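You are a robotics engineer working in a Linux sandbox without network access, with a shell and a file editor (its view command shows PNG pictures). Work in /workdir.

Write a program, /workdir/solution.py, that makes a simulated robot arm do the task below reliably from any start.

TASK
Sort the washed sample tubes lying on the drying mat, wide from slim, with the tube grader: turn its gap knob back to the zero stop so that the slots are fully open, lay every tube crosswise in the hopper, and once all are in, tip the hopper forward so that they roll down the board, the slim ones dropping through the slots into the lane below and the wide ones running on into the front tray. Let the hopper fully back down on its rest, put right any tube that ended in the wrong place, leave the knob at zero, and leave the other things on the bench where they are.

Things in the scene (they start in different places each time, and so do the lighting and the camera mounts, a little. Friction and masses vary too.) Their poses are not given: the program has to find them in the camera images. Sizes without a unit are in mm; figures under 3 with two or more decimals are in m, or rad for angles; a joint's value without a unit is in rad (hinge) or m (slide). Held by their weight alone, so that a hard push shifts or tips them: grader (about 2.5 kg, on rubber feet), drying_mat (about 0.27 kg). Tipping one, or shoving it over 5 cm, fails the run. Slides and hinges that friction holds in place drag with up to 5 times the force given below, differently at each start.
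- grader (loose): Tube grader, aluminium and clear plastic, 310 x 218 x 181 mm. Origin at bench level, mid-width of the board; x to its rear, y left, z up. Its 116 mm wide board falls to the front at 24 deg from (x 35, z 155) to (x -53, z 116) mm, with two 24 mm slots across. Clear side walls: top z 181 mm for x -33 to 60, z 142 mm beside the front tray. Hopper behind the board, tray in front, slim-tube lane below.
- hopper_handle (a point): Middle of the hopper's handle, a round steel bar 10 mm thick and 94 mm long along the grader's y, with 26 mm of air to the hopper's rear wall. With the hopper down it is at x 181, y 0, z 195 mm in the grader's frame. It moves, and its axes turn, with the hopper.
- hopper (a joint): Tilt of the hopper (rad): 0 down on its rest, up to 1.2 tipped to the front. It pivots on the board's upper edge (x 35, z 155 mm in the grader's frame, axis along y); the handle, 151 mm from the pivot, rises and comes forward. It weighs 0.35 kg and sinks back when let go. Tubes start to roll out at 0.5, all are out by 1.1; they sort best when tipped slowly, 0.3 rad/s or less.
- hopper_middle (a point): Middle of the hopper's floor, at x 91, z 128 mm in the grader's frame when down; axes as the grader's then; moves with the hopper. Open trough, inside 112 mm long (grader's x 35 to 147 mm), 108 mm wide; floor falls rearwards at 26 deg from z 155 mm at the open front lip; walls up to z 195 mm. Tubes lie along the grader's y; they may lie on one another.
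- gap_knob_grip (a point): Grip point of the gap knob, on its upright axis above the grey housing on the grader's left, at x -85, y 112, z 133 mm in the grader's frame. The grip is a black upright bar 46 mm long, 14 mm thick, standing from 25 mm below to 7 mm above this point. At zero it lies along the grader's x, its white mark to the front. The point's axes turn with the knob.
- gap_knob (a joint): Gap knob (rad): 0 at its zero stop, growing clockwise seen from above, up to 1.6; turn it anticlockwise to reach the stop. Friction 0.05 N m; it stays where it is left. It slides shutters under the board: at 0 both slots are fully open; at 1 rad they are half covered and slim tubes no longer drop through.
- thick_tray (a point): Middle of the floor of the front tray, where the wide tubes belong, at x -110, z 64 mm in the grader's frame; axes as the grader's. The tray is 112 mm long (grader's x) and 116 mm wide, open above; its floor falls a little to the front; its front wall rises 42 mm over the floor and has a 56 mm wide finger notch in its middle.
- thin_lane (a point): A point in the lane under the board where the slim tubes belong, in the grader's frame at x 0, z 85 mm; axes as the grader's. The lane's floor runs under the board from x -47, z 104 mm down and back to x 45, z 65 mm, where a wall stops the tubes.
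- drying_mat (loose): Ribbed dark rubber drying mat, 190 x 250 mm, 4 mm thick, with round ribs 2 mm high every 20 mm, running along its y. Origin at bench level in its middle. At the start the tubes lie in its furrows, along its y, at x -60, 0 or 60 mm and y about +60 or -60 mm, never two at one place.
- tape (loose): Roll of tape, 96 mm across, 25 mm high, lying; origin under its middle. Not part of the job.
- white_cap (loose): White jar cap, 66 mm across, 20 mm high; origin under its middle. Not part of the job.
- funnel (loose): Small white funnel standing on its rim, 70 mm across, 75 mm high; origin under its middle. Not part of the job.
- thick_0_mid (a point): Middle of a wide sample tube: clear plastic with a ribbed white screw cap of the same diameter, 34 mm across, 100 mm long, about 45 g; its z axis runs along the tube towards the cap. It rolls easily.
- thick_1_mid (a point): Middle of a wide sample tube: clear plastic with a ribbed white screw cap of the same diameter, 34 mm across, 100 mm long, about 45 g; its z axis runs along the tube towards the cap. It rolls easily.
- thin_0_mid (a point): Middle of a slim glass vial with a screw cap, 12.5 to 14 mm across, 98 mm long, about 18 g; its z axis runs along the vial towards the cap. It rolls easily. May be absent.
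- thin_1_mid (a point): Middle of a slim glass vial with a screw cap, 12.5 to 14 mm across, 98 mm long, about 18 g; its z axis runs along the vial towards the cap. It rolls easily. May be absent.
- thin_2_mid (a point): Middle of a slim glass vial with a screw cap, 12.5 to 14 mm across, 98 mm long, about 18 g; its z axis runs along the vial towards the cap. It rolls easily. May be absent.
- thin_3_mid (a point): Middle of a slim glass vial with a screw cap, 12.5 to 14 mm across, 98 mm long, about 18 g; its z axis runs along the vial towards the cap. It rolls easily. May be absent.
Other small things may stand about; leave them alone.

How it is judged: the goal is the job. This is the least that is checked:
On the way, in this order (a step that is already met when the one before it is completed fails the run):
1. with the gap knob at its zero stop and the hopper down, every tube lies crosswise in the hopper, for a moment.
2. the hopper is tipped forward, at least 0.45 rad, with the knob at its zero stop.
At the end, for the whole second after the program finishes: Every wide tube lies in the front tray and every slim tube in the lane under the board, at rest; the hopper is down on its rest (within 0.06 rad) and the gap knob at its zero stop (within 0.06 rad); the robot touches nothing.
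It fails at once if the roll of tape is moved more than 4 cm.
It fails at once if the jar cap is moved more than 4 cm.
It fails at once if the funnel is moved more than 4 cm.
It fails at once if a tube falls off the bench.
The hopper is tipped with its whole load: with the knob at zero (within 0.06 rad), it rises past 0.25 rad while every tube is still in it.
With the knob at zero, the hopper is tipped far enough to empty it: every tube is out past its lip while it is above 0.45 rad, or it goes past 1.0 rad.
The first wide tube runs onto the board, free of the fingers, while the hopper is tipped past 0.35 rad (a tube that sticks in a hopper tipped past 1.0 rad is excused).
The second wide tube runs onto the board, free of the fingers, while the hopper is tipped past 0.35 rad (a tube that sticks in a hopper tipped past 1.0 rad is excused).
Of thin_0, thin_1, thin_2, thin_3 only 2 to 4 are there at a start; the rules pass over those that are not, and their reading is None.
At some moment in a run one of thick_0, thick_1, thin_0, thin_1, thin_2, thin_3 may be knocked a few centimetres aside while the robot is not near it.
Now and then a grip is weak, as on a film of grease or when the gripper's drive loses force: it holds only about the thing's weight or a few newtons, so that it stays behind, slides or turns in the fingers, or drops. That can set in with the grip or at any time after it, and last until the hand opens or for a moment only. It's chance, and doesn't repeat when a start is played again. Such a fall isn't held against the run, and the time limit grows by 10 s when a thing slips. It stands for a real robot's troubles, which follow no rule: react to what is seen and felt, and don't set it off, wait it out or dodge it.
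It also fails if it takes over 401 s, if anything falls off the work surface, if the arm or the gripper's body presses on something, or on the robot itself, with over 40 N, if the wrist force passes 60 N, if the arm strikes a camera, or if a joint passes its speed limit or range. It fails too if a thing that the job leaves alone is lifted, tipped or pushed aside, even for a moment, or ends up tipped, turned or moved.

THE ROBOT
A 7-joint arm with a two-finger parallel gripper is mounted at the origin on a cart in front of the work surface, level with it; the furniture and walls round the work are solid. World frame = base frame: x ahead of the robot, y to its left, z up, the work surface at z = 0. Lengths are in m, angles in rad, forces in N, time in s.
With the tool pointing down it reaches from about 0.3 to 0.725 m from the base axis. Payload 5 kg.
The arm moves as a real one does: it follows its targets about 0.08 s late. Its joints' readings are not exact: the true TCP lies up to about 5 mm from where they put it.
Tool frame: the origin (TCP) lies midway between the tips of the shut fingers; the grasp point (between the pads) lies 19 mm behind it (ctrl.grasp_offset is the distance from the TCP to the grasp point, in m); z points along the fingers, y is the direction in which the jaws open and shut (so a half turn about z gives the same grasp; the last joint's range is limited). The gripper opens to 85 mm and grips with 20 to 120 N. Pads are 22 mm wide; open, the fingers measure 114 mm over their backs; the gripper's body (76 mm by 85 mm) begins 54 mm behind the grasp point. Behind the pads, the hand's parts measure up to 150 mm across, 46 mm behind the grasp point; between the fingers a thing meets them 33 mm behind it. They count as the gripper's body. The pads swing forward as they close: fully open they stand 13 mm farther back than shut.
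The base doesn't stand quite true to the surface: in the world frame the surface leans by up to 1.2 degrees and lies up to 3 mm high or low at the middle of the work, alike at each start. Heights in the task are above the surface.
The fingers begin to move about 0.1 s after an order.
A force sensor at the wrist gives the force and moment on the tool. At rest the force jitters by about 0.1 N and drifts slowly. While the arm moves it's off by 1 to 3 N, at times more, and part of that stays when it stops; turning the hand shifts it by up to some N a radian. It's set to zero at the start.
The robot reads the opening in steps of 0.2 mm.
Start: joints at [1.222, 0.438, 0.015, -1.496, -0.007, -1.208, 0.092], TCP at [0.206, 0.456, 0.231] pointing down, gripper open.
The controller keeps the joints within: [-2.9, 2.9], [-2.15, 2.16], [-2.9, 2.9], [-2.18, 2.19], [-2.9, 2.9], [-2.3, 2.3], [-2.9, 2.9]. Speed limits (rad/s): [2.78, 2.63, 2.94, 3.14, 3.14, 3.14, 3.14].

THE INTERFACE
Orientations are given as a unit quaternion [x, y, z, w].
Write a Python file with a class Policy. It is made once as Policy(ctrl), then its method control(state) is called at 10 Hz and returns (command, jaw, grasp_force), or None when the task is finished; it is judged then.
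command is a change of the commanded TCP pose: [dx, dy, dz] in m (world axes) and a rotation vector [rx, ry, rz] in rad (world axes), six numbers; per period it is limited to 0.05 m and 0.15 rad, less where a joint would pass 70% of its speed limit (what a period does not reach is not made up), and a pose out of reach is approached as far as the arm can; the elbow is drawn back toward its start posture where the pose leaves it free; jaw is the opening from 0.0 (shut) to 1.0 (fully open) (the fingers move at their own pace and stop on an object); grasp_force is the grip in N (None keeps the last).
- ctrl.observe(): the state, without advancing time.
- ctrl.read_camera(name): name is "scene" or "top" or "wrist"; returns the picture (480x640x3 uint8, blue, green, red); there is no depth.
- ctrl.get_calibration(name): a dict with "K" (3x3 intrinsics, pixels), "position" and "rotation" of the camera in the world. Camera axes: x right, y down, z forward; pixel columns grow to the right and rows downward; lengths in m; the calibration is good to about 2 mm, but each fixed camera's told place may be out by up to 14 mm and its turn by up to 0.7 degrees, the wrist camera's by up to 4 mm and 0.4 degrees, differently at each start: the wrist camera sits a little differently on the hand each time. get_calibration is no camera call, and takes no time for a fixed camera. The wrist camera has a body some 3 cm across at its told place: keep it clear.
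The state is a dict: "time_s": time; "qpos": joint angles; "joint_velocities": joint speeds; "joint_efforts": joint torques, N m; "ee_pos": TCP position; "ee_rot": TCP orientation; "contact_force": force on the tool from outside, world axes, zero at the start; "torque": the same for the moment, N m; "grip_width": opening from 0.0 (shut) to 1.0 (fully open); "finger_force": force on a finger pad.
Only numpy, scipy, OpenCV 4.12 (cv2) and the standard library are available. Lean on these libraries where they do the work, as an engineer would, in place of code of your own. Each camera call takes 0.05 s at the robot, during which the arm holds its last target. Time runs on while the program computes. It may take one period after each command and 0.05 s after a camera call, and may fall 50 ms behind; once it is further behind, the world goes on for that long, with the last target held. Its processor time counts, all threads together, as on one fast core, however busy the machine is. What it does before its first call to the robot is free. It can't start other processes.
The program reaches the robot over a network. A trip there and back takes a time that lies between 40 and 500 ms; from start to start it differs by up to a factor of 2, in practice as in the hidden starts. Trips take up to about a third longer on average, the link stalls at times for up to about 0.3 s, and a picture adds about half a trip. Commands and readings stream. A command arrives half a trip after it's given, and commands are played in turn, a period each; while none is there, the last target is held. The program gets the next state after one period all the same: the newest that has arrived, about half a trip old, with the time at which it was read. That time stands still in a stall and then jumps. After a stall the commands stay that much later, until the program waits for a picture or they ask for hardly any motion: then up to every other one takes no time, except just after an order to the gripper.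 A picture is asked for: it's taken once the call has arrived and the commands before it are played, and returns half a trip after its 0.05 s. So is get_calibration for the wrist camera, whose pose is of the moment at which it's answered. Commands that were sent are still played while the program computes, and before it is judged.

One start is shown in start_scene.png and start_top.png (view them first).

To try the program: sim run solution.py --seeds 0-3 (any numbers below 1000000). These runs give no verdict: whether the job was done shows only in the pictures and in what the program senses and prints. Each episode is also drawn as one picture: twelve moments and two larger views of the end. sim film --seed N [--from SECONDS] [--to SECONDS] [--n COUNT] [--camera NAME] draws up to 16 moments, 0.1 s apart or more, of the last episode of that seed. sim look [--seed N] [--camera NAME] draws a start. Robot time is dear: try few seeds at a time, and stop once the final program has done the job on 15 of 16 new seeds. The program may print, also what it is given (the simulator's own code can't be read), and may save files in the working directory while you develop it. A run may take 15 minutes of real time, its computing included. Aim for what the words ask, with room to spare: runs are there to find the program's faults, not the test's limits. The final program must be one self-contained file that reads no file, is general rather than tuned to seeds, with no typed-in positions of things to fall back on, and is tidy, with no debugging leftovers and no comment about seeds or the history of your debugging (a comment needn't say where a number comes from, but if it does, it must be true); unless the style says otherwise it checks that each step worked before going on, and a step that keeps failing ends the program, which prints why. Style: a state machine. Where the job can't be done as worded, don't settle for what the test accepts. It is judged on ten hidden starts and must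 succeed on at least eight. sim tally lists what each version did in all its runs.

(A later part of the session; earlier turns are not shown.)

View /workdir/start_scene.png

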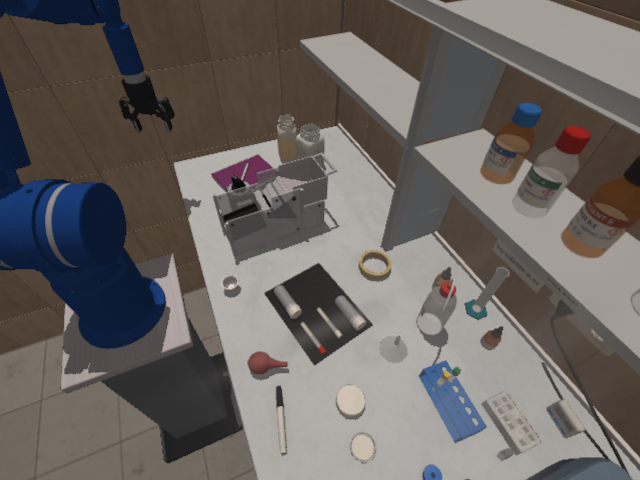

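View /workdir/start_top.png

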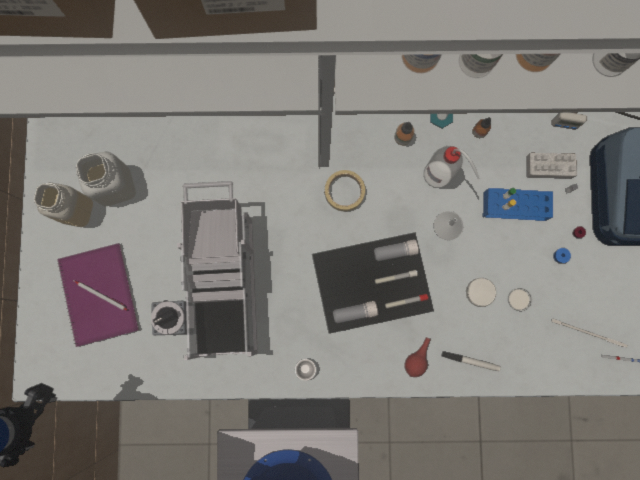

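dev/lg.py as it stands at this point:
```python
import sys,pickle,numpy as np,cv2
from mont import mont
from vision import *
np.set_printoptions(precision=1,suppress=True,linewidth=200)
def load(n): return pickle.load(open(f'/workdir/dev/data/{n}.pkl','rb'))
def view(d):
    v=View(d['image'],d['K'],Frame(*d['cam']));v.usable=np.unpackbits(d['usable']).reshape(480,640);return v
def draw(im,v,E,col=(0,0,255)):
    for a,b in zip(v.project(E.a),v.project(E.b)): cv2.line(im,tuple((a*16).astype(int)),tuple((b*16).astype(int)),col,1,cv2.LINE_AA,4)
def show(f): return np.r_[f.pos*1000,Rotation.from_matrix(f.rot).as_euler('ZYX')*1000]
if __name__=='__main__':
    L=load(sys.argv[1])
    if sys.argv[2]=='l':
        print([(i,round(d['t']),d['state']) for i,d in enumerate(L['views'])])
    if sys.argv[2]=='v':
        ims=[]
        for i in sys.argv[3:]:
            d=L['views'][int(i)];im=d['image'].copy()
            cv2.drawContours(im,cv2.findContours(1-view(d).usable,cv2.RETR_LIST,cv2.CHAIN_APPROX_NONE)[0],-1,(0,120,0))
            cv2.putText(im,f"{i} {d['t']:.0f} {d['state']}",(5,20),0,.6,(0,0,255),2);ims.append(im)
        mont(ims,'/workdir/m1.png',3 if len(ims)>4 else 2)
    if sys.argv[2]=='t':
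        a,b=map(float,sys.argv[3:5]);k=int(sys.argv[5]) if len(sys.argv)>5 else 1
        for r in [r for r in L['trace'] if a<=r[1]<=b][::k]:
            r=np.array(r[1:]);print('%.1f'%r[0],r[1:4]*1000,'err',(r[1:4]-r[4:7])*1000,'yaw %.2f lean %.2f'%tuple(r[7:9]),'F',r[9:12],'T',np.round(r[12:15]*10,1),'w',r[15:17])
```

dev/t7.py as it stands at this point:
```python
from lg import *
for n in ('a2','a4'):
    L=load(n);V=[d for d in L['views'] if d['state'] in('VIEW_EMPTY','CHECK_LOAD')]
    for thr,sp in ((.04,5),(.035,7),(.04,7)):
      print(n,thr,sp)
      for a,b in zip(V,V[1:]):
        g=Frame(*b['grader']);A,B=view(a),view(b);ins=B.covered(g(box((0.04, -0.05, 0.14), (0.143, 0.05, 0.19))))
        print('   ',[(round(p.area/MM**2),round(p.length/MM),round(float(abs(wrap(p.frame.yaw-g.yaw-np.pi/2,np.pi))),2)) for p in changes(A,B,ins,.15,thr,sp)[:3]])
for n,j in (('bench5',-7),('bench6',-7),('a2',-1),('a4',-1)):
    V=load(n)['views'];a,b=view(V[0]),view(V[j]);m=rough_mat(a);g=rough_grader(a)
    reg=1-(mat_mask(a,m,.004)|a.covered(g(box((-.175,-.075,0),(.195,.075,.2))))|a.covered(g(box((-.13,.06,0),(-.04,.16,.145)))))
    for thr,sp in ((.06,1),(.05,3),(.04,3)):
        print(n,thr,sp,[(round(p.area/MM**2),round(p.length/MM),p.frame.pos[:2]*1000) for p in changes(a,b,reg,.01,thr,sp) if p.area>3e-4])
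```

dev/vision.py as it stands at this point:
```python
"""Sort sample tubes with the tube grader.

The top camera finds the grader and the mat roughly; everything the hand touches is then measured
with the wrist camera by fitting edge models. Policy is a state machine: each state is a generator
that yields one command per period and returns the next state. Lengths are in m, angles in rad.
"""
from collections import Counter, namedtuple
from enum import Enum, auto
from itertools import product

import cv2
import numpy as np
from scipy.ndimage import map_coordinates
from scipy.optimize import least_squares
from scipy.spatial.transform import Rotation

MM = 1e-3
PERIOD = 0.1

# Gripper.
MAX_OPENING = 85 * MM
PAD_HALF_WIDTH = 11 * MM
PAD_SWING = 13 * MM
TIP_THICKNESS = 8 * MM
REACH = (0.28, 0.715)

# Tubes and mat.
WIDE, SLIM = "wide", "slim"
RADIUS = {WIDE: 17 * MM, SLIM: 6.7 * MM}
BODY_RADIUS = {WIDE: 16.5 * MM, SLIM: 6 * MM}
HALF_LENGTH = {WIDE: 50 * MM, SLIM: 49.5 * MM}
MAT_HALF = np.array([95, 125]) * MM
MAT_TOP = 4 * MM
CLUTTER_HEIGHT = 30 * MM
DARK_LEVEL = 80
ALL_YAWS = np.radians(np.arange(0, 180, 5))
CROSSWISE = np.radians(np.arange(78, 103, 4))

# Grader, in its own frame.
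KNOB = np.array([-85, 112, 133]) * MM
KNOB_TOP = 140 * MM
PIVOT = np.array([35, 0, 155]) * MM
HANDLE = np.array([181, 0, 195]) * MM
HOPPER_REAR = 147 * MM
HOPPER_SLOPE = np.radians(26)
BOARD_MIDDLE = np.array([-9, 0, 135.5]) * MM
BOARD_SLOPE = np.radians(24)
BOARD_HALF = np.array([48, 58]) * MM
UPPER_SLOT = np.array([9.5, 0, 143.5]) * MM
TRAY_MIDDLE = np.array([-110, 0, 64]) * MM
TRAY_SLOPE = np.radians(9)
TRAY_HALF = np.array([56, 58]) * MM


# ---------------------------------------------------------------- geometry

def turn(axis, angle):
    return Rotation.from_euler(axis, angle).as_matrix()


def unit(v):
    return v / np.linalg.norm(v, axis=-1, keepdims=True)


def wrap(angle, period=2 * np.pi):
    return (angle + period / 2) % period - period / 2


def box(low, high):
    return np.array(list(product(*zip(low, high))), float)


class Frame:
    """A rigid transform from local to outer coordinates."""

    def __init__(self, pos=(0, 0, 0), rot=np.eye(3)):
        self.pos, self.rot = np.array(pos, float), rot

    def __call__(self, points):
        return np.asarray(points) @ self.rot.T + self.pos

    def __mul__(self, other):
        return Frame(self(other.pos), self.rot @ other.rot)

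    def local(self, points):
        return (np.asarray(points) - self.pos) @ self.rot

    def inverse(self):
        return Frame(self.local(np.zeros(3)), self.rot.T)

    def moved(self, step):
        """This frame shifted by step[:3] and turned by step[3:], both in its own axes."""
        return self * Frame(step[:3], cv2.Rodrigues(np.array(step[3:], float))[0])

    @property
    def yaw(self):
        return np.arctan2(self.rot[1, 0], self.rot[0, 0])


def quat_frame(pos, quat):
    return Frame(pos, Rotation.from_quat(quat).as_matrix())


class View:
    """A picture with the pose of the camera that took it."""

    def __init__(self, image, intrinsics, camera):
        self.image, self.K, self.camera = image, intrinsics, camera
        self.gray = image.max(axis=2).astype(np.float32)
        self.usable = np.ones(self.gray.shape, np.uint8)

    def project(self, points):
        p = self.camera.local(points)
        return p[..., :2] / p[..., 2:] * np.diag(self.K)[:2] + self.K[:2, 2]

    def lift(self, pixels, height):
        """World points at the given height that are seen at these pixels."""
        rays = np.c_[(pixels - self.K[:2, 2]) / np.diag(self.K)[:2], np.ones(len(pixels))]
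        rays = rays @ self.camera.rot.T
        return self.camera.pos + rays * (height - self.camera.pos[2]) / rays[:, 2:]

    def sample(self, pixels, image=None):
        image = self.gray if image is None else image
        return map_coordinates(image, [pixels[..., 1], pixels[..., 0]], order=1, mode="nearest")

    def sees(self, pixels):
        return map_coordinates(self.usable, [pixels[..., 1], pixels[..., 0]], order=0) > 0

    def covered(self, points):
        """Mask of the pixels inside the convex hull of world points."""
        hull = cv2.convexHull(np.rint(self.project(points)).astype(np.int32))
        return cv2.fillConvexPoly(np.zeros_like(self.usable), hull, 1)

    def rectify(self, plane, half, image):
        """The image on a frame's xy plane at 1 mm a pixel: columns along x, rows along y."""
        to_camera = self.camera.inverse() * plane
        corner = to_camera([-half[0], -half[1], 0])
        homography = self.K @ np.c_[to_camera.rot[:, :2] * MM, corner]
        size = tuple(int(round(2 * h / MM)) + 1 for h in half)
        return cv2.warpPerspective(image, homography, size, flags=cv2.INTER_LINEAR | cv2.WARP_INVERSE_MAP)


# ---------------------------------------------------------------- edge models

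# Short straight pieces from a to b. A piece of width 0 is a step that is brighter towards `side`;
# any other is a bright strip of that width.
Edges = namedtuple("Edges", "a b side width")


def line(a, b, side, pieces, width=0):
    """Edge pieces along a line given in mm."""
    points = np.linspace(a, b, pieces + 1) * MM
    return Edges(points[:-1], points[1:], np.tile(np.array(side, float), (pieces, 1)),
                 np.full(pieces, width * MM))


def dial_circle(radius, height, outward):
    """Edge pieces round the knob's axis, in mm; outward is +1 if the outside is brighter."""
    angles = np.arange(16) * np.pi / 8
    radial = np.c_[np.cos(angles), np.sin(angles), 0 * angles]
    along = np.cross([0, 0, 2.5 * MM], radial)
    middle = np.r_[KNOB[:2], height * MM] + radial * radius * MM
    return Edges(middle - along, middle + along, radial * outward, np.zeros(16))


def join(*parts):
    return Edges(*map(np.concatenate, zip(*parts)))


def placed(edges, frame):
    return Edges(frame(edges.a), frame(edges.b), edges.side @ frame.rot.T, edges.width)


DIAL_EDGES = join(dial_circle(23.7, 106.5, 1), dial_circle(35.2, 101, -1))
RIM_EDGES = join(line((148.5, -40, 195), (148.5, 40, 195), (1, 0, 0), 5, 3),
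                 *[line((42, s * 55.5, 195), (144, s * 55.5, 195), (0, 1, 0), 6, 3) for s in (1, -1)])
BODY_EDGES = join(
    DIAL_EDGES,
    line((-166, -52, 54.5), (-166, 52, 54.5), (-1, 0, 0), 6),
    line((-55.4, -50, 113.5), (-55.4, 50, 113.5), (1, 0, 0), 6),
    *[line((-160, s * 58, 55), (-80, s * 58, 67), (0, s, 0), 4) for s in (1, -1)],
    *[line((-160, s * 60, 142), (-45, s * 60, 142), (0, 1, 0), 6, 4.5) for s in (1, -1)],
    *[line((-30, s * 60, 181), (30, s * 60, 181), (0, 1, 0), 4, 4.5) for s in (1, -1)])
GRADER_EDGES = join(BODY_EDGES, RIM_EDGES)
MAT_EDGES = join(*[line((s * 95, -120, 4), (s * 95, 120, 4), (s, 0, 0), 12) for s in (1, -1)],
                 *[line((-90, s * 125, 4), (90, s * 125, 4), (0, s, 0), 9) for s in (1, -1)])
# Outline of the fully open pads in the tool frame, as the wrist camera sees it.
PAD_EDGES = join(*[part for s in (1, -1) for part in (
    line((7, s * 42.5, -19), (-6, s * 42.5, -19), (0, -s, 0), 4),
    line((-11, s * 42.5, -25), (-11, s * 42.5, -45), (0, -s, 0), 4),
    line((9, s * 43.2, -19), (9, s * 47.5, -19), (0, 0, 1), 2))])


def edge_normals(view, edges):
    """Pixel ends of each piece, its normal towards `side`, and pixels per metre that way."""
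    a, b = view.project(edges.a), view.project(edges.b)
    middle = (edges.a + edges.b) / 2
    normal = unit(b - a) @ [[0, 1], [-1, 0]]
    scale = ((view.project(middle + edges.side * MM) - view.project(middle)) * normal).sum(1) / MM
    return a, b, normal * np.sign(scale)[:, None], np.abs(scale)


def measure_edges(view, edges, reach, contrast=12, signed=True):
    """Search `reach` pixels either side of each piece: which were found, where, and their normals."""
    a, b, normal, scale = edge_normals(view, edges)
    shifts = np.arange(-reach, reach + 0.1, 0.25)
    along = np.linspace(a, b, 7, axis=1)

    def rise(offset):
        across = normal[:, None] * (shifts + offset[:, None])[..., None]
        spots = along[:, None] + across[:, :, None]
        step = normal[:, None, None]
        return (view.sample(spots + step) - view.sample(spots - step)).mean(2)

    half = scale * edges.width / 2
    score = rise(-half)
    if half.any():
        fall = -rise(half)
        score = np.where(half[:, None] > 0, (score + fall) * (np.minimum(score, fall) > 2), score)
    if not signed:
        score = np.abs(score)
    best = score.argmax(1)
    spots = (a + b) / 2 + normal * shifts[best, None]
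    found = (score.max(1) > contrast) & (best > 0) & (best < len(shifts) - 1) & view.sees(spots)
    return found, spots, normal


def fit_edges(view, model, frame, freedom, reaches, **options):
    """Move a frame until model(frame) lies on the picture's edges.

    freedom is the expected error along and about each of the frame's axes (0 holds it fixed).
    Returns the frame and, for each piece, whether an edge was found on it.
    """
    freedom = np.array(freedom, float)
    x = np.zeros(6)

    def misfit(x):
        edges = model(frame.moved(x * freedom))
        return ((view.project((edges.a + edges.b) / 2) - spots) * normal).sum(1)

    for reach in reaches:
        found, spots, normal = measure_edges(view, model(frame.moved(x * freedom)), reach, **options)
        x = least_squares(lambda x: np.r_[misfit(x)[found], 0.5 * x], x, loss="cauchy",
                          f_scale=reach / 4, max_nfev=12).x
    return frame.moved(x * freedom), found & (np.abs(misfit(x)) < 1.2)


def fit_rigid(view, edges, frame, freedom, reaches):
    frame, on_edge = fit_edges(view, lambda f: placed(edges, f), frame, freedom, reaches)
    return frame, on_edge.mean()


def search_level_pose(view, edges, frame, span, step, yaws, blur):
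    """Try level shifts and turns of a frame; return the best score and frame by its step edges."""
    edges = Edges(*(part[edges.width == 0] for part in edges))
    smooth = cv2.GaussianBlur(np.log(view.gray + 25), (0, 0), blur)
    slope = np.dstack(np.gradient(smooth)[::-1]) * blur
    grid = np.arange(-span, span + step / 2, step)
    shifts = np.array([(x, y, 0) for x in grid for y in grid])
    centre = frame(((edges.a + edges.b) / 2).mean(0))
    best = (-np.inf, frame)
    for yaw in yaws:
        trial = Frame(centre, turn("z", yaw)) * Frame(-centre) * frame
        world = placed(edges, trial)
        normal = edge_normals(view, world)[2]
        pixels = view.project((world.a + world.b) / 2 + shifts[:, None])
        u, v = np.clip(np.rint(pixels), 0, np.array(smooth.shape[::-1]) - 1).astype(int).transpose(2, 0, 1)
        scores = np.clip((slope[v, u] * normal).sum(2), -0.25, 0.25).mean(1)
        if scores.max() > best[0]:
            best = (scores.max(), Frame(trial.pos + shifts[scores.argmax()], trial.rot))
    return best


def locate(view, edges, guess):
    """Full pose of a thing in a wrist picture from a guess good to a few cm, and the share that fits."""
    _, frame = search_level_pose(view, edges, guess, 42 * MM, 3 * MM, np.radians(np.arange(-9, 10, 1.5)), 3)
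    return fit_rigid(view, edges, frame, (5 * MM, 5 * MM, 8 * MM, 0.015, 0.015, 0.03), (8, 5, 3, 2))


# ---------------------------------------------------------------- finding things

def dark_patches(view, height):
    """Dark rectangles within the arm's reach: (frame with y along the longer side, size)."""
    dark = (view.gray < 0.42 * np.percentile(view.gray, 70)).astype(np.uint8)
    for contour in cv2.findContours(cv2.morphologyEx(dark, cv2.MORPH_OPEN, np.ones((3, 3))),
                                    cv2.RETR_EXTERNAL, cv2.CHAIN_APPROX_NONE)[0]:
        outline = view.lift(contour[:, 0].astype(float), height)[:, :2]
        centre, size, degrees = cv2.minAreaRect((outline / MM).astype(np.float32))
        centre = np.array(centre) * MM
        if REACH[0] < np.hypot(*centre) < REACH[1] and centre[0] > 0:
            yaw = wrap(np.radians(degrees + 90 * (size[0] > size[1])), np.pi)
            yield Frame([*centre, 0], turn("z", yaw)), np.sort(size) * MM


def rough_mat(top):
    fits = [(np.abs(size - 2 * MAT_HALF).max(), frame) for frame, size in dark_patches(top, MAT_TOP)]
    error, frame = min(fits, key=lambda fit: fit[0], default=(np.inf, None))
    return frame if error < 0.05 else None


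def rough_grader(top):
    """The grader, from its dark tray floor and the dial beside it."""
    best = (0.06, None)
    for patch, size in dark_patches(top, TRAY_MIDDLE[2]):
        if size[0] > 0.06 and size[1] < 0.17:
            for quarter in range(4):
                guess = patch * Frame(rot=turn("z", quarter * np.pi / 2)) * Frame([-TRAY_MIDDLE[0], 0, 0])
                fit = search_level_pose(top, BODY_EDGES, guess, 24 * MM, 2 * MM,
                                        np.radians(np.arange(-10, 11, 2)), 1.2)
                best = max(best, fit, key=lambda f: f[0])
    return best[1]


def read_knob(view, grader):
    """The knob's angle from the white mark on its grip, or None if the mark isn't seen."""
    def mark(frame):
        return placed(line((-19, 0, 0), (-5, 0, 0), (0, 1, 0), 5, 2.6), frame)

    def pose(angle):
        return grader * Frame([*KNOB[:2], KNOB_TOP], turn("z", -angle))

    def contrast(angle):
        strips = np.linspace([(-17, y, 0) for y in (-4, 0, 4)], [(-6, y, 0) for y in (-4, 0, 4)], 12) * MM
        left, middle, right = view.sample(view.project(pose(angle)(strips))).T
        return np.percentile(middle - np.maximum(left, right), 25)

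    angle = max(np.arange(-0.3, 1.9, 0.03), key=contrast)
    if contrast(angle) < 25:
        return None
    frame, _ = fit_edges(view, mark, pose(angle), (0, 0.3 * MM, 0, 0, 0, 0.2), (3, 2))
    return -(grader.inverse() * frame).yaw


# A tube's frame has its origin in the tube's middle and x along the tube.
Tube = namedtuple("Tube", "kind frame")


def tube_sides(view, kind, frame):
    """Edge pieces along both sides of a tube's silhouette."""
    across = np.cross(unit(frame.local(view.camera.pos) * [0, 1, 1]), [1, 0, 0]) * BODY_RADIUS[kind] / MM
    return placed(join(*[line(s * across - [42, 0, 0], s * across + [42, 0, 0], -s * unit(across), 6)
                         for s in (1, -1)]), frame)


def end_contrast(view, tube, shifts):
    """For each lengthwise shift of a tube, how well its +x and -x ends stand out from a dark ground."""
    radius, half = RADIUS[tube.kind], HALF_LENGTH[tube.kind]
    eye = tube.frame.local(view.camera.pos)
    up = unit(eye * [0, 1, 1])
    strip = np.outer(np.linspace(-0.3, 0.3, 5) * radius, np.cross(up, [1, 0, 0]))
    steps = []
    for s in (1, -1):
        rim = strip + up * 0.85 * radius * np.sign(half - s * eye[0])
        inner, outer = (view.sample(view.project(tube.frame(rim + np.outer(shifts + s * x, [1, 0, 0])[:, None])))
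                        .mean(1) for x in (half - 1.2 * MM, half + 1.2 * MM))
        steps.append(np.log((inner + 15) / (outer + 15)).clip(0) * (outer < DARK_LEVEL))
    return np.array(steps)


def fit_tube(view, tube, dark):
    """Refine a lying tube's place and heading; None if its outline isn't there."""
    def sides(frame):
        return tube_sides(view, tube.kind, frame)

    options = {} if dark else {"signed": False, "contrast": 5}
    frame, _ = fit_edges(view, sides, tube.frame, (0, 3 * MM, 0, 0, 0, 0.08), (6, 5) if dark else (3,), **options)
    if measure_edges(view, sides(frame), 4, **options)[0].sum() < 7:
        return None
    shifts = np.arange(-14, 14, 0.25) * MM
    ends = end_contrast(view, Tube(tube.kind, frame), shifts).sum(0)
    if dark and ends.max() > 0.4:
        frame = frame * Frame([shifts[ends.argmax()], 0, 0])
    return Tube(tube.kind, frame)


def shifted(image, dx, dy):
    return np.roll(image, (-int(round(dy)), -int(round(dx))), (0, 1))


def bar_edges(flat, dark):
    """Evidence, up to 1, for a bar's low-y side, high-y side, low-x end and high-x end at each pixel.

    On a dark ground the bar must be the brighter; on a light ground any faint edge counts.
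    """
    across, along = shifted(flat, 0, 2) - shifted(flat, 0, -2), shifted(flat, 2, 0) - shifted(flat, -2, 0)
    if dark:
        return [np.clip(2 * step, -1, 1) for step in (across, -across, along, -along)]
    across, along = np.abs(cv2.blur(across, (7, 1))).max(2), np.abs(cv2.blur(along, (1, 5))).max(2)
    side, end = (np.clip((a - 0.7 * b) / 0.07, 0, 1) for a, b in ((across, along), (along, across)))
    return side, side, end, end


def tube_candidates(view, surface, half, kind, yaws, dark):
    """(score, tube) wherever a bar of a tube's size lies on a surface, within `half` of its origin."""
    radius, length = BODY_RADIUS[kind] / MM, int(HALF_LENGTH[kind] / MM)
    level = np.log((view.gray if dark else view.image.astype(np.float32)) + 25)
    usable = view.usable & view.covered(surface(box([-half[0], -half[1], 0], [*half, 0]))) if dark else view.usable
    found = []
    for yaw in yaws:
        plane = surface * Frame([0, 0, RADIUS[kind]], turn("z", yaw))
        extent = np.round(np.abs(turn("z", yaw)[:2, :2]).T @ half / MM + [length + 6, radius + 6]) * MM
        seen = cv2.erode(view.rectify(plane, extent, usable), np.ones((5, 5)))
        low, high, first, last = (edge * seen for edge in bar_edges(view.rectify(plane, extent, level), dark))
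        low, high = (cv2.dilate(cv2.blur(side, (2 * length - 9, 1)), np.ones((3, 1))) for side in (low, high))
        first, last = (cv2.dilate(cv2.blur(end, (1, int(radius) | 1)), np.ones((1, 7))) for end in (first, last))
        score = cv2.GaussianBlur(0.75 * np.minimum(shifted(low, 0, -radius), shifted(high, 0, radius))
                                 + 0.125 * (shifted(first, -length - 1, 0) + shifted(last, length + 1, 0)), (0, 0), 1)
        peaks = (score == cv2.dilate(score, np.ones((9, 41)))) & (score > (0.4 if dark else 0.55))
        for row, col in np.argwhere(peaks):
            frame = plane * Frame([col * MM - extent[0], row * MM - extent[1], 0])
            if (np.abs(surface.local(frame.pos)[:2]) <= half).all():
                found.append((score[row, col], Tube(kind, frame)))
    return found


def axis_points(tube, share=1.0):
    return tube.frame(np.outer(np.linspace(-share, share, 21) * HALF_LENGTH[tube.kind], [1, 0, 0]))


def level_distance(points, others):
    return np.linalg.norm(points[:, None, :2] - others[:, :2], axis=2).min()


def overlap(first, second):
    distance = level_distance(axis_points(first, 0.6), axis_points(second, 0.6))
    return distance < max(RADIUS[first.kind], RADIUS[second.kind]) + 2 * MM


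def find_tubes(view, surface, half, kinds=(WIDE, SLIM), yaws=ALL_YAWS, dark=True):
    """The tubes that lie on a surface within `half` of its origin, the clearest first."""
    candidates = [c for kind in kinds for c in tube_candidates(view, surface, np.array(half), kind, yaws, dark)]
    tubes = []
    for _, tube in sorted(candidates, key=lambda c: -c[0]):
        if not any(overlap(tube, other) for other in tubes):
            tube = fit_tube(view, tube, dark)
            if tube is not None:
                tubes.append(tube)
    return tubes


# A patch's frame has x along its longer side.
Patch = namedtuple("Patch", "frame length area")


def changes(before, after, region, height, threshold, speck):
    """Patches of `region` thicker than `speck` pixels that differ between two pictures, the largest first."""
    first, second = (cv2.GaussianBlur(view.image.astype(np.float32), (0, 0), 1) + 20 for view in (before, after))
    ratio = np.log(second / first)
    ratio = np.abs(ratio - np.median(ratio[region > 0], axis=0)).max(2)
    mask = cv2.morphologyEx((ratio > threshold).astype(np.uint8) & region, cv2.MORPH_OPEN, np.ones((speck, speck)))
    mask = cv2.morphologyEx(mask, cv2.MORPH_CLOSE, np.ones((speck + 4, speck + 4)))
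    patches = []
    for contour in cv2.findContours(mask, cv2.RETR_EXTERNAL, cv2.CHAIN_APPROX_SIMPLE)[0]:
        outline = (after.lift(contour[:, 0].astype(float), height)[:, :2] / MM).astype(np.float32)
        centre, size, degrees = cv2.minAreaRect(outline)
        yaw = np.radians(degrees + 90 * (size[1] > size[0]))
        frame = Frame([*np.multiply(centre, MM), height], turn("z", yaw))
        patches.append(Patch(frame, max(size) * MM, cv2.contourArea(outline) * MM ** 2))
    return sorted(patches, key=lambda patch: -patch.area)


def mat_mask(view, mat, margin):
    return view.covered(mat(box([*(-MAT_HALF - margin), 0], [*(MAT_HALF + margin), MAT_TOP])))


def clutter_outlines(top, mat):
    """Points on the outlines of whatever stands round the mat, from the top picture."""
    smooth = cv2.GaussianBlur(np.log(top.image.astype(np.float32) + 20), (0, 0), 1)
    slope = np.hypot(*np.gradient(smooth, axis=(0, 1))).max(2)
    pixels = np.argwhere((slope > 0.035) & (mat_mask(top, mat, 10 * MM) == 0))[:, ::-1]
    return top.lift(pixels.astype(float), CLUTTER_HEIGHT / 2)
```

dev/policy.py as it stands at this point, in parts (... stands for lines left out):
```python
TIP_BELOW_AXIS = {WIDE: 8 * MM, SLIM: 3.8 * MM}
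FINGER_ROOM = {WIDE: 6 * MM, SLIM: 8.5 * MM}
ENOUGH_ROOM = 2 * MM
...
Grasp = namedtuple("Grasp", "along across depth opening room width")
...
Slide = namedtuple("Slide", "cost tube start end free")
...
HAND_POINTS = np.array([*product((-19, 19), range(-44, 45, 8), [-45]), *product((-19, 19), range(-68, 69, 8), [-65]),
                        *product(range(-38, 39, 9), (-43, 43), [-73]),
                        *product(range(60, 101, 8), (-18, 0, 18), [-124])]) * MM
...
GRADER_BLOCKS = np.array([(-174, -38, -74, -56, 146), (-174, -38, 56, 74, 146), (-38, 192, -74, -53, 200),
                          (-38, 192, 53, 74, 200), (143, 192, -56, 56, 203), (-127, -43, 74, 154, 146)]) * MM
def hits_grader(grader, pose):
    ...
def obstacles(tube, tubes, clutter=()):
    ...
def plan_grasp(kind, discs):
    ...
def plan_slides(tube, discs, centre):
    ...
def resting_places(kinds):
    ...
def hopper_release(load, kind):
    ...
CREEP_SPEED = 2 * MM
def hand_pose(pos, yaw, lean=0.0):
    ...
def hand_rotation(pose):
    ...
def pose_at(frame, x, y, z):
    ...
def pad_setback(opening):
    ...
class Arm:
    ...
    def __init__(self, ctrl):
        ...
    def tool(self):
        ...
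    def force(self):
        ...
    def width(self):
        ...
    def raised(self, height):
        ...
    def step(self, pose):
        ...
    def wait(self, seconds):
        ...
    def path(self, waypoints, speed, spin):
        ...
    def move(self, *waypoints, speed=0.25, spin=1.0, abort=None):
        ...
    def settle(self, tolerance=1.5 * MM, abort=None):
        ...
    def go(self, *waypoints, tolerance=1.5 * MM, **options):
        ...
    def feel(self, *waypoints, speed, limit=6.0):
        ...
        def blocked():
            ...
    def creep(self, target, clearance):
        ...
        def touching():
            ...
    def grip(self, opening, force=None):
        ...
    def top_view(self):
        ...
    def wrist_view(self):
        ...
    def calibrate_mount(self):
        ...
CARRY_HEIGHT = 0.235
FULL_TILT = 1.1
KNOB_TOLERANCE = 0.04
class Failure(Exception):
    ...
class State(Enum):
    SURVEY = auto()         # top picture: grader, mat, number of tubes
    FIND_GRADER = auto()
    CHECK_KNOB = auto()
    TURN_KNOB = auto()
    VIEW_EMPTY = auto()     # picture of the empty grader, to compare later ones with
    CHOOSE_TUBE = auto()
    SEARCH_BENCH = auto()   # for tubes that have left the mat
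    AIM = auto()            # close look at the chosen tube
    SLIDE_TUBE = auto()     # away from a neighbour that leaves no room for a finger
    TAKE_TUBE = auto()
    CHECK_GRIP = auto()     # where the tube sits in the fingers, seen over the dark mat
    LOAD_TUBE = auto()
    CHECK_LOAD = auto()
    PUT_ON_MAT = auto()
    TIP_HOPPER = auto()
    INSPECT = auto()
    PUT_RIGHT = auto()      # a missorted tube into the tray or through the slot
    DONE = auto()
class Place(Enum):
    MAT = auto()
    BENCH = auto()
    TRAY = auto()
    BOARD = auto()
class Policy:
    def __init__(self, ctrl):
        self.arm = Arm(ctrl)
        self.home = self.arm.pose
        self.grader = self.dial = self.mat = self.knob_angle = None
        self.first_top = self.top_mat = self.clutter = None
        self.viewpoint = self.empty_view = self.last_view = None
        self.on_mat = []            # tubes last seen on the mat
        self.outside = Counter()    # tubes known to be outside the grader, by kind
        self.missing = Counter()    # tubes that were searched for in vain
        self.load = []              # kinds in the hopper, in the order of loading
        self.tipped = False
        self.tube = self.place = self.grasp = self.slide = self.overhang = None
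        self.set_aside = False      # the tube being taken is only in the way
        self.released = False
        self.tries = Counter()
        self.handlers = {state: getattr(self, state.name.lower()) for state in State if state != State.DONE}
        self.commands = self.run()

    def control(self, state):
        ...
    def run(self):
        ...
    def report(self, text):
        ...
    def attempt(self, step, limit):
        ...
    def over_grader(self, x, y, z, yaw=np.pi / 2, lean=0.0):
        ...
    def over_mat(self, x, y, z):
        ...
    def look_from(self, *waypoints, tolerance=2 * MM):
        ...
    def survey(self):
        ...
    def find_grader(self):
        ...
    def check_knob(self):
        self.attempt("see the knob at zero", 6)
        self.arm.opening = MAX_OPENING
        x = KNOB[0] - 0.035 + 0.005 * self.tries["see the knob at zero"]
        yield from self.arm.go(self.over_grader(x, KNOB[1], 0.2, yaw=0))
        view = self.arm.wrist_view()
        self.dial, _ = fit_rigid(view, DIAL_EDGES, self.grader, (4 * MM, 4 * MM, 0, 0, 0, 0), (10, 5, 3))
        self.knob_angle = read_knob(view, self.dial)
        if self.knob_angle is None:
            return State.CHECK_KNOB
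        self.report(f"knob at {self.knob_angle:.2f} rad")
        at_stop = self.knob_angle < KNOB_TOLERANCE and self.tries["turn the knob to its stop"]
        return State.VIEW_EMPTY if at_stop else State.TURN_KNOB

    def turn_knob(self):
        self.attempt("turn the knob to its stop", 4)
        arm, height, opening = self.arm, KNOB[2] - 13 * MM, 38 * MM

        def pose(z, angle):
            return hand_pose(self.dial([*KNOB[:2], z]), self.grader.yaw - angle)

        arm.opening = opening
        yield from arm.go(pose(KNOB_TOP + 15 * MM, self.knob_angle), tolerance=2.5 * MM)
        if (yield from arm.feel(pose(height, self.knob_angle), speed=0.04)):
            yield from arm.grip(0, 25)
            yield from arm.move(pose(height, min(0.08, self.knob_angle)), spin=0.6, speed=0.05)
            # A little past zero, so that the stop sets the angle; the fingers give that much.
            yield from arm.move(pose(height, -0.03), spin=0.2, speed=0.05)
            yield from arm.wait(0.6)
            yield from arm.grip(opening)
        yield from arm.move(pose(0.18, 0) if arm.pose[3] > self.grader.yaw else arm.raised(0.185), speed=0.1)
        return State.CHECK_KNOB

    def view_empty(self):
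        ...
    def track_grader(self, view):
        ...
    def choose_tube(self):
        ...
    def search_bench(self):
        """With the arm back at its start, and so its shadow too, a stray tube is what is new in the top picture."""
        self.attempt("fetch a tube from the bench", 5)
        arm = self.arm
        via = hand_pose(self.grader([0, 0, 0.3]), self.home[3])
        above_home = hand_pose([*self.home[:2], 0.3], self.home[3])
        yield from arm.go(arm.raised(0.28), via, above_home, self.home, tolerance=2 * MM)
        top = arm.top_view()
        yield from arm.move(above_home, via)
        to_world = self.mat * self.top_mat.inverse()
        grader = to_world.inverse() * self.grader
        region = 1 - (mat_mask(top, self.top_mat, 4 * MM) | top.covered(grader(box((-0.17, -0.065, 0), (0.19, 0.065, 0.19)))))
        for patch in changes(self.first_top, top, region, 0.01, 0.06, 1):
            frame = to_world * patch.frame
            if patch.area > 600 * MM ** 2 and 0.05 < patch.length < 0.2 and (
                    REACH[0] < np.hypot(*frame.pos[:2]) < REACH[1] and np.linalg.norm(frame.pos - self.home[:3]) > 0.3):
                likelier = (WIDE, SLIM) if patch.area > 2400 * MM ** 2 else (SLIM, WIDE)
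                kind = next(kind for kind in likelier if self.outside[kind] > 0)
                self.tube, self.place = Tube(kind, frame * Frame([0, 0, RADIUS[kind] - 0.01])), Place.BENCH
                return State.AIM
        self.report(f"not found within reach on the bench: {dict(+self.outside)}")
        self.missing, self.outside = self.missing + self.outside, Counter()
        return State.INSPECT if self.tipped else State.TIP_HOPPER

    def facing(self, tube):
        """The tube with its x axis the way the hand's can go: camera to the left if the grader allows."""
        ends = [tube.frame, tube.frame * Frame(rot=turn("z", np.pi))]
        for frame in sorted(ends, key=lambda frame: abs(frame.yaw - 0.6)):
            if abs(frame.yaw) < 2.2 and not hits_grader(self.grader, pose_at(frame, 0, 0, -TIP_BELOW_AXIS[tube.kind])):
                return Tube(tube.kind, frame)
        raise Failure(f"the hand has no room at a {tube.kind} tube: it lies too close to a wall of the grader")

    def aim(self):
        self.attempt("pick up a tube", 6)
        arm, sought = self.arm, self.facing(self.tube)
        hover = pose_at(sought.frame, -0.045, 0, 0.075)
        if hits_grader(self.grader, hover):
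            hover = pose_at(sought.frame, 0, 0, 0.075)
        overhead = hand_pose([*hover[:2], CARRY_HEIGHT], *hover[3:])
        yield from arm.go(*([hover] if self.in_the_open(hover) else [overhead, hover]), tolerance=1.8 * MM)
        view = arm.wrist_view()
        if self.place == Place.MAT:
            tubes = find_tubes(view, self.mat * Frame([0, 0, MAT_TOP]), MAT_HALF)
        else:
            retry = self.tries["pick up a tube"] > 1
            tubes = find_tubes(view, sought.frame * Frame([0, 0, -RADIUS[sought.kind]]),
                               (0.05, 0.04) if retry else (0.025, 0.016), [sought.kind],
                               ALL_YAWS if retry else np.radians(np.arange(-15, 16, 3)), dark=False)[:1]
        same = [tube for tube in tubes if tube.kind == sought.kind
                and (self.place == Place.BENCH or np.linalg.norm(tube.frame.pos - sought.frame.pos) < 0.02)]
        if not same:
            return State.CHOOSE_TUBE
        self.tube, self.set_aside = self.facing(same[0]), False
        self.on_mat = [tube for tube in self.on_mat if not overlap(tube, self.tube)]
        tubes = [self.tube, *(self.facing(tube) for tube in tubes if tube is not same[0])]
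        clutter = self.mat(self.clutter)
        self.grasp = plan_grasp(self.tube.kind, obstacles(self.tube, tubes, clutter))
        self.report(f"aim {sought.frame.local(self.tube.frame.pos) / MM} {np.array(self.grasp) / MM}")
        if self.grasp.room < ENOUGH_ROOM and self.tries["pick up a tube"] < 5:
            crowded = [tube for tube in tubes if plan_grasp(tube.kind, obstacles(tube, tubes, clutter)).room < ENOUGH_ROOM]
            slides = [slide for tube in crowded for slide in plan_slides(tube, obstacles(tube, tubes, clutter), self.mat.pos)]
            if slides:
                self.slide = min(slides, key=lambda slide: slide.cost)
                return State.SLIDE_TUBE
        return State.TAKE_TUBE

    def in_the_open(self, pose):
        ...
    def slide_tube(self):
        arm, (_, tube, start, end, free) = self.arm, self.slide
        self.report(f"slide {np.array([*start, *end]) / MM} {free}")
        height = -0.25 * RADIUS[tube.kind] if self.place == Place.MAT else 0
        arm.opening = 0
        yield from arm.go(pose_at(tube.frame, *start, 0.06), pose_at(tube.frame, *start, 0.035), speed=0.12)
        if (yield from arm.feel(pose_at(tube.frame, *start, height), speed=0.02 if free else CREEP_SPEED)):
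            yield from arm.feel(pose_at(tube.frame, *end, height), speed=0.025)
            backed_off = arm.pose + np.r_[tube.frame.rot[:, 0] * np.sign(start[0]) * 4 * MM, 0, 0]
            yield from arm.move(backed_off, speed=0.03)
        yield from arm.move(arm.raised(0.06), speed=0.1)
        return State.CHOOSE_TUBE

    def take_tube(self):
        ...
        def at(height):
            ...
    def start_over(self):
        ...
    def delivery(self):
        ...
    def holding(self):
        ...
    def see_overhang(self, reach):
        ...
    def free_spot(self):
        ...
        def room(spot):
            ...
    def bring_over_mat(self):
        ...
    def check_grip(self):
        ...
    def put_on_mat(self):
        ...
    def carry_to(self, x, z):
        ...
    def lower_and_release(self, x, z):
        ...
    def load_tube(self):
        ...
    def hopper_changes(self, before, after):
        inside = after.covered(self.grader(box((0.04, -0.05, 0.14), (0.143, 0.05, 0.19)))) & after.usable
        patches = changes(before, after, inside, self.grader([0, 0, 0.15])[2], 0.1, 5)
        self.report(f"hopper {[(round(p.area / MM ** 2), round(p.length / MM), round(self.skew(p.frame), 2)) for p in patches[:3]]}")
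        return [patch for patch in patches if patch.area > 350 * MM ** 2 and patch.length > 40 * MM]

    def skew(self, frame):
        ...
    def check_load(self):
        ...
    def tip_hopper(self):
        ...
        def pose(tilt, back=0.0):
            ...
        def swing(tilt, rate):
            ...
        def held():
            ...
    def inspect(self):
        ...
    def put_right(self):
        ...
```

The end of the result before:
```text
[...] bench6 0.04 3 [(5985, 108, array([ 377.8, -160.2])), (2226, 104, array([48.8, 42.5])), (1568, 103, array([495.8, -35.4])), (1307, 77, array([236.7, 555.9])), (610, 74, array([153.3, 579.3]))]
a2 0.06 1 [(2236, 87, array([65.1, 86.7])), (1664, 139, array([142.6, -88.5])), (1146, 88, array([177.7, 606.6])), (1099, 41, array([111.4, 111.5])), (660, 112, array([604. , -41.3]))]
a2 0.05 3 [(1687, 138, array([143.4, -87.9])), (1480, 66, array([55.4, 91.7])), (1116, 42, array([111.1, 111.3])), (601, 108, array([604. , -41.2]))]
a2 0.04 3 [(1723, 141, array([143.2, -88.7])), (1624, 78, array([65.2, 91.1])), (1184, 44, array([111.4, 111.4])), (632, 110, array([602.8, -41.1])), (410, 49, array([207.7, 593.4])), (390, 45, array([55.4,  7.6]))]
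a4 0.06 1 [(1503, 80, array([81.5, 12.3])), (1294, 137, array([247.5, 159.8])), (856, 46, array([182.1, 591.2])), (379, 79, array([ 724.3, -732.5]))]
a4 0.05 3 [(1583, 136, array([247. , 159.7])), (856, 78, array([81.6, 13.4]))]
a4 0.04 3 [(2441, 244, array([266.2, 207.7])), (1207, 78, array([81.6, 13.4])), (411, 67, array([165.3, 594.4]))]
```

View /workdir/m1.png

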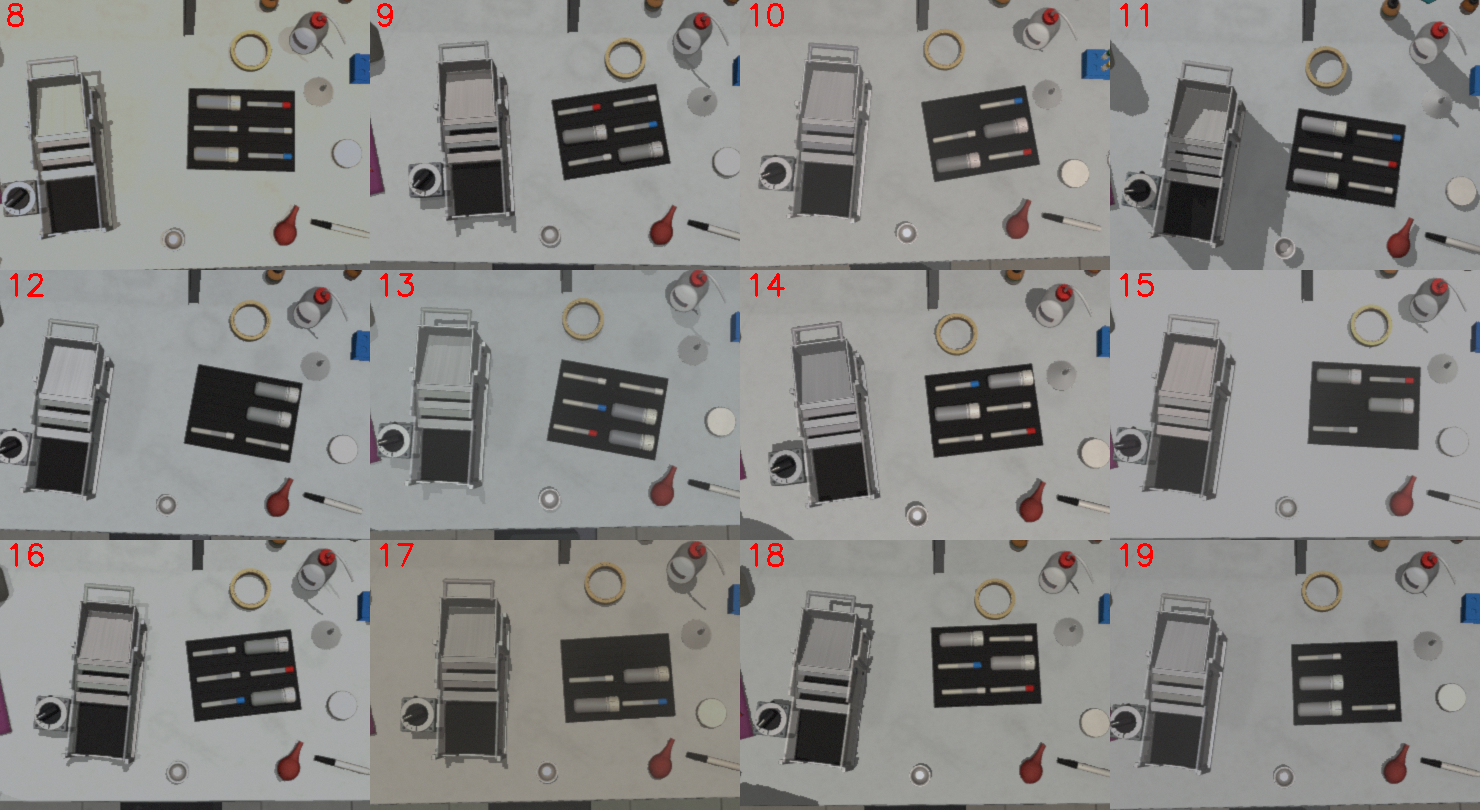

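```bash
cd /workdir/dev; python3 - <<'E'
s=open('vision.py').read()
s=s.replace('''def clutter_outlines''','''def new_on_bench(first, top, mat, grader):
    """Patches beside the grader that are new since the first top picture, taking the mat as empty."""
    dark = dark_level(first)
    before, after = (np.maximum(view.image, np.uint8(dark)) for view in (first, top))
    inner, outer = (mat_mask(top, mat, margin * MM) for margin in (-3, 4))
    before[inner > 0] = dark
    body, housing = box((-0.175, -0.075, 0), (0.195, 0.075, 0.2)), box((-0.13, 0.06, 0), (-0.04, 0.16, 0.145))
    region = 1 - ((outer - inner) | top.covered(grader(body)) | top.covered(grader(housing)))
    return changes(View(before, top.K, top.camera), View(after, top.K, top.camera), region, 0.01, 0.06, 1, 7)


def clutter_outlines''')
s=s.replace("threshold, speck):","threshold, speck, gap):").replace("np.ones((speck + 4, speck + 4))","np.ones((gap, gap))")
s=s.replace('''    """Patches of `region` thicker than `speck` pixels that differ between two pictures, the largest first."""''','''    """Patches of `region` that differ between two pictures, the largest first.

    Differences thinner than `speck` pixels are dropped and gaps narrower than `gap` are bridged.
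    """''')
s=s.replace("def dark_patches(","def dark_level(top):\n    return 0.42 * np.percentile(top.gray, 70)\n\n\ndef dark_patches(").replace("view.gray < 0.42 * np.percentile(view.gray, 70)","view.gray < dark_level(view)")
open('vision.py','w').write(s)
s=open('policy.py').read()
s=s.replace("[2], 0.1, 5)","[2], 0.035, 7, 11)").replace("patch.area > 350 * MM ** 2 and patch.length > 40 * MM","patch.area > 450 * MM ** 2 and patch.length > 45 * MM").replace("round(self.skew(p.frame), 2)","round(float(self.skew(p.frame)), 2)")
a=s.index("        grader = to_world.inverse()");b=s.index('        self.report(f"not found within')
s=s[:a]+'''        patches = new_on_bench(self.first_top, top, self.top_mat, to_world.inverse() * self.grader)
        for patch in sorted(patches, key=lambda patch: abs(patch.length - 0.105)):
            frame = to_world * patch.frame
            tube_like = patch.area > 700 * MM ** 2 and 0.06 < patch.length < 0.2
            in_reach = REACH[0] < np.hypot(*frame.pos[:2]) < REACH[1] and frame.pos[0] > self.grader([-0.25, 0, 0])[0]
            if tube_like and in_reach and sum(np.linalg.norm(frame.pos - p) < 0.03 for p in self.false_leads) < 2:
                likelier = (WIDE, SLIM) if patch.area > 2400 * MM ** 2 else (SLIM, WIDE)
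                kind = next(kind for kind in likelier if self.outside[kind] > 0)
                self.tube = self.facing(Tube(kind, frame * Frame([0, 0, RADIUS[kind] - 0.01])))
                if self.tube is not None:
                    self.place = Place.BENCH
                    return State.AIM
'''+s[b:]
s=s.replace('''camera to the left if the grader allows."""''','''camera to the left if the grader allows.

        None if the hand has no room either way.
        """''')
s=s.replace('''        raise Failure(f"the hand has no room at a {tube.kind} tube: it lies too close to a wall of the grader")
''','''        return None
''')
s=s.replace('''        arm, sought = self.arm, self.facing(self.tube)
''','''        arm, sought = self.arm, self.facing(self.tube)
        if sought is None:
            raise Failure("a tube lies too close to the grader for the hand")
''')
s=s.replace('''            retry = self.tries["pick up a tube"] > 1
''','''            retry = any(np.linalg.norm(sought.frame.pos - p) < 0.04 for p in self.false_leads)
''')
s=s.replace('''        same = [tube for tube in tubes if''','''        tubes = [self.facing(tube) or tube for tube in tubes]
        same = [tube for tube in tubes if''')
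s=s.replace('''        if not same:
            return State.CHOOSE_TUBE
        self.tube, self.set_aside = self.facing(same[0]), False
''','''        if not same:
            if self.place == Place.BENCH:
                self.false_leads.append(sought.frame.pos)
            return State.CHOOSE_TUBE
        self.tube, self.set_aside = same[0], False
''').replace('''        tubes = [self.tube, *(self.facing(tube) for tube in tubes if tube is not same[0])]
''','')
s=s.replace("        self.load = []   ","        self.false_leads = []       # places on the bench where a close look showed no tube\n        self.load = []   ")
s=s.replace("pose_at(tube.frame, *start, 0.035), speed=0.12)","pose_at(tube.frame, *start, 0.025), speed=0.12)")
open('policy.py','w').write(s)
E
cat > t7.py <<'E'
from lg import *
for n,j in (('bench5',-7),('bench6',-7),('a2',-1),('a4',-1)):
    V=load(n)['views'];a,b=view(V[0]),view(V[j]);m=fit_rigid(a, MAT_EDGES, rough_mat(a), (3 * MM, 3 * MM, 0, 0, 0, 0.03), (4, 2))[0];g=rough_grader(a)
    print(n,[(round(p.area/MM**2),round(p.length/MM),p.frame.pos[:2]*1000) for p in new_on_bench(a,b,m,g) if p.area>3e-4])
E
python3 t7.py
cat > noknob.py <<'E'
_P2=Policy
class Policy(_P2):
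    def check_knob(self):
        if not self.tipped:
            return State.VIEW_EMPTY
        return (yield from super().check_knob())
    def view_empty(self):
        yield from super().view_empty()
        return State.INSPECT if self.tipped else State.CHOOSE_TUBE
    def tip_hopper(self):
        r=yield from super().tip_hopper()
        return State.CHECK_KNOB if not self.tries["turn the knob to its stop"] else r
E
cat vision.py policy.py tail.py > run.py;cat run.py noknob.py > run2.py; cd ..; (sim run dev/run2.py --seeds 1 > o1.txt; sim run dev/run.py --seeds 8 > o2.txt); grep -v "mat \[" o1.txt o2.txt -h
```

```text
bench5 [(5321, 110, array([ 331.7, -142.8])), (3413, 106, array([ 409.8, -251.1])), (3191, 113, array([81.7, 89.4])), (1511, 101, array([452.4, -36.8])), (1312, 126, array([236. , 415.7])), (1140, 106, array([107.7, -16.2])), (585, 61, array([255.2, 602. ]))]
bench6 [(5096, 106, array([ 377.5, -159.2])), (3500, 107, array([ 478.3, -209.3])), (1377, 100, array([494.6, -35.4])), (1157, 53, array([40.7, 65.3]))]
a2 [(1613, 138, array([142.7, -88.9])), (1374, 62, array([57.3, 95.2])), (1101, 41, array([111.3, 111.5])), (947, 105, array([597.4, -24.5]))]
a4 [(1279, 137, array([247.2, 159.9])), (709, 79, array([84.8, 13.2]))]
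seed 1: ran (92.87 s, 3.38 s of it while the program computed)
  peaks (forces smoothed over 0.04 s; joint_speed as a share of its limit): {'wrist_N': 21.88, 'joint_speed': 0.29}
  printed:
       0.2 s  2 wide and 2 slim tubes
       8.0 s  track [ 0.47 -0.25  0.  ] -3 0.63
    log 06bcd82b
      14.5 s  aim [-0.49 -1.91  0.  ] [ 0.  0.  8. 45.  6. 32.]
      20.3 s  grip 32.4 [-2.25  2.36 21.16]
      20.9 s  overhang -0.7 0.67
      32.0 s  hopper [(3620, 101, 0.02)]
      38.2 s  aim [-2.   -0.22  0.  ] [ 0.  0.  8. 45.  6. 32.]
      43.1 s  grip 32.4 [-3.5   2.37 17.89]
      43.7 s  overhang 0.5 0.71
      55.8 s  hopper [(3651, 106, 0.02)]
      62.1 s  aim [-0.29 -1.91  0.  ] [ 0.   0.   3.8 29.   8.5 11. ]
      66.6 s  grip 10.4 [-5.24  0.14 10.45]
      67.2 s  overhang -2.2 1.22
      78.9 s  hopper [(1277, 101, 0.02)]
      85.5 s  aim [-1.47 -1.75  0.  ] [ 0.   0.   3.8 29.   8.5 11. ]
      90.0 s  grip 10.2 [-0.42  1.09  9.69]
      90.5 s  overhang -10.0 0.00
      91.2 s  CHECK_GRIP
    Traceback (most recent call last):
      File "/workdir/dev/run2.py", line 1290, in control
        out = super().control(st)
      File "/workdir/dev/run2.py", line 823, in control
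        return next(self.commands, None)
      File "/workdir/dev/run2.py", line 830, in run
        state = yield from self.handlers[state]()
                ^^^^^^^^^^^^^^^^^^^^^^^^^^^^^^^^^
      File "/workdir/dev/run2.py", line 1117, in check_grip
        yield from self.bring_over_mat()
      File "/workdir/dev/run2.py", line 1113, in bring_over_mat
        yield from self.arm.go(*[self.over_mat(x, y, CARRY_HEIGHT)] * high, self.over_mat(x, y, 0.06), tolerance=3 * MM)
                                ~~~~~~~~~~~~~~~~~~~~~~~~~~~~~~~~~~~~^~~~~~
    TypeError: can't multiply sequence by non-int of type 'numpy.bool'
    
    log 06bcd82b
seed 1 drawn, picture: /workdir/pics/film_16_1.png
1 run
seed 8: ran (204.31 s, 5.85 s of it while the program computed)
  peaks (forces smoothed over 0.04 s; joint_speed as a share of its limit): {'wrist_N': 28.21, 'joint_speed': 0.38}
  printed:
       0.3 s  2 wide and 4 slim tubes
      10.8 s  knob at 0.91 rad
      10.8 s  TURN_KNOB
    log e240d337
      24.0 s  knob at 0.01 rad
      28.8 s  track [-0.23  0.98 -0.  ] 5 0.69
      35.1 s  aim [-0.27  1.65  0.  ] [ 0.  0.  8. 45.  6. 32.]
      40.2 s  grip 32.4 [-2.79  2.36 13.91]
      40.9 s  overhang -0.7 1.10
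      52.5 s  hopper [(3444, 98, 0.01), (65, 17, 0.25)]
      59.0 s  aim [-1.5   0.25  0.  ] [ 0.  0.  8. 45.  6. 32.]
      64.0 s  grip 32.4 [-2.43  1.97 18.07]
      64.6 s  overhang -2.0 1.03
      75.8 s  hopper [(3468, 106, 0.03)]
      82.2 s  aim [-1.74 -1.33 -0.  ] [ 0.   0.   3.8 29.   8.5 11. ]
      86.9 s  grip 10.4 [-0.44  0.86  7.82]
      87.6 s  overhang -0.7 1.56
      99.3 s  hopper [(1199, 101, 0.0)]
     105.7 s  aim [ 1.25  0.46 -0.  ] [ 0.   0.   3.8 29.   8.5 11. ]
     110.4 s  grip 10.4 [-1.32  0.48  7.54]
     111.0 s  overhang -1.7 1.50
     122.5 s  hopper [(1262, 100, 0.02)]
     128.9 s  aim [-0.75 -0.43  0.  ] [ 0.   0.   3.8 29.   8.5 11. ]
     133.5 s  grip 10.2 [-0.31  1.67  8.07]
     134.2 s  overhang -0.7 1.57
     145.6 s  hopper [(1322, 105, 0.01), (54, 9, 1.56), (19, 5, 0.04)]
     152.4 s  aim [-0.74 -0.85 -0.  ] [ 0.   0.   3.8 29.   8.5 11. ]
     157.1 s  grip 10.2 [-1.24  1.2   7.66]
     157.7 s  overhang -1.5 1.56
     168.9 s  hopper [(1199, 106, 0.02), (287, 39, 1.49), (222, 36, 1.5)]
     172.2 s  TIP_HOPPER
     196.3 s  give [-0.15 -1.16 -0.04] tilt 0.003
     197.4 s  INSPECT
     199.9 s  track [ 1.77 -0.36  0.  ] 2 0.67
     199.9 s  hopper [(381, 82, 0.0), (316, 60, 0.26), (20, 5, 0.06)]
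     202.7 s  done: the tubes are sorted
    log e240d337
seed 8 drawn, picture: /workdir/pics/film_17_8.png
1 run
```

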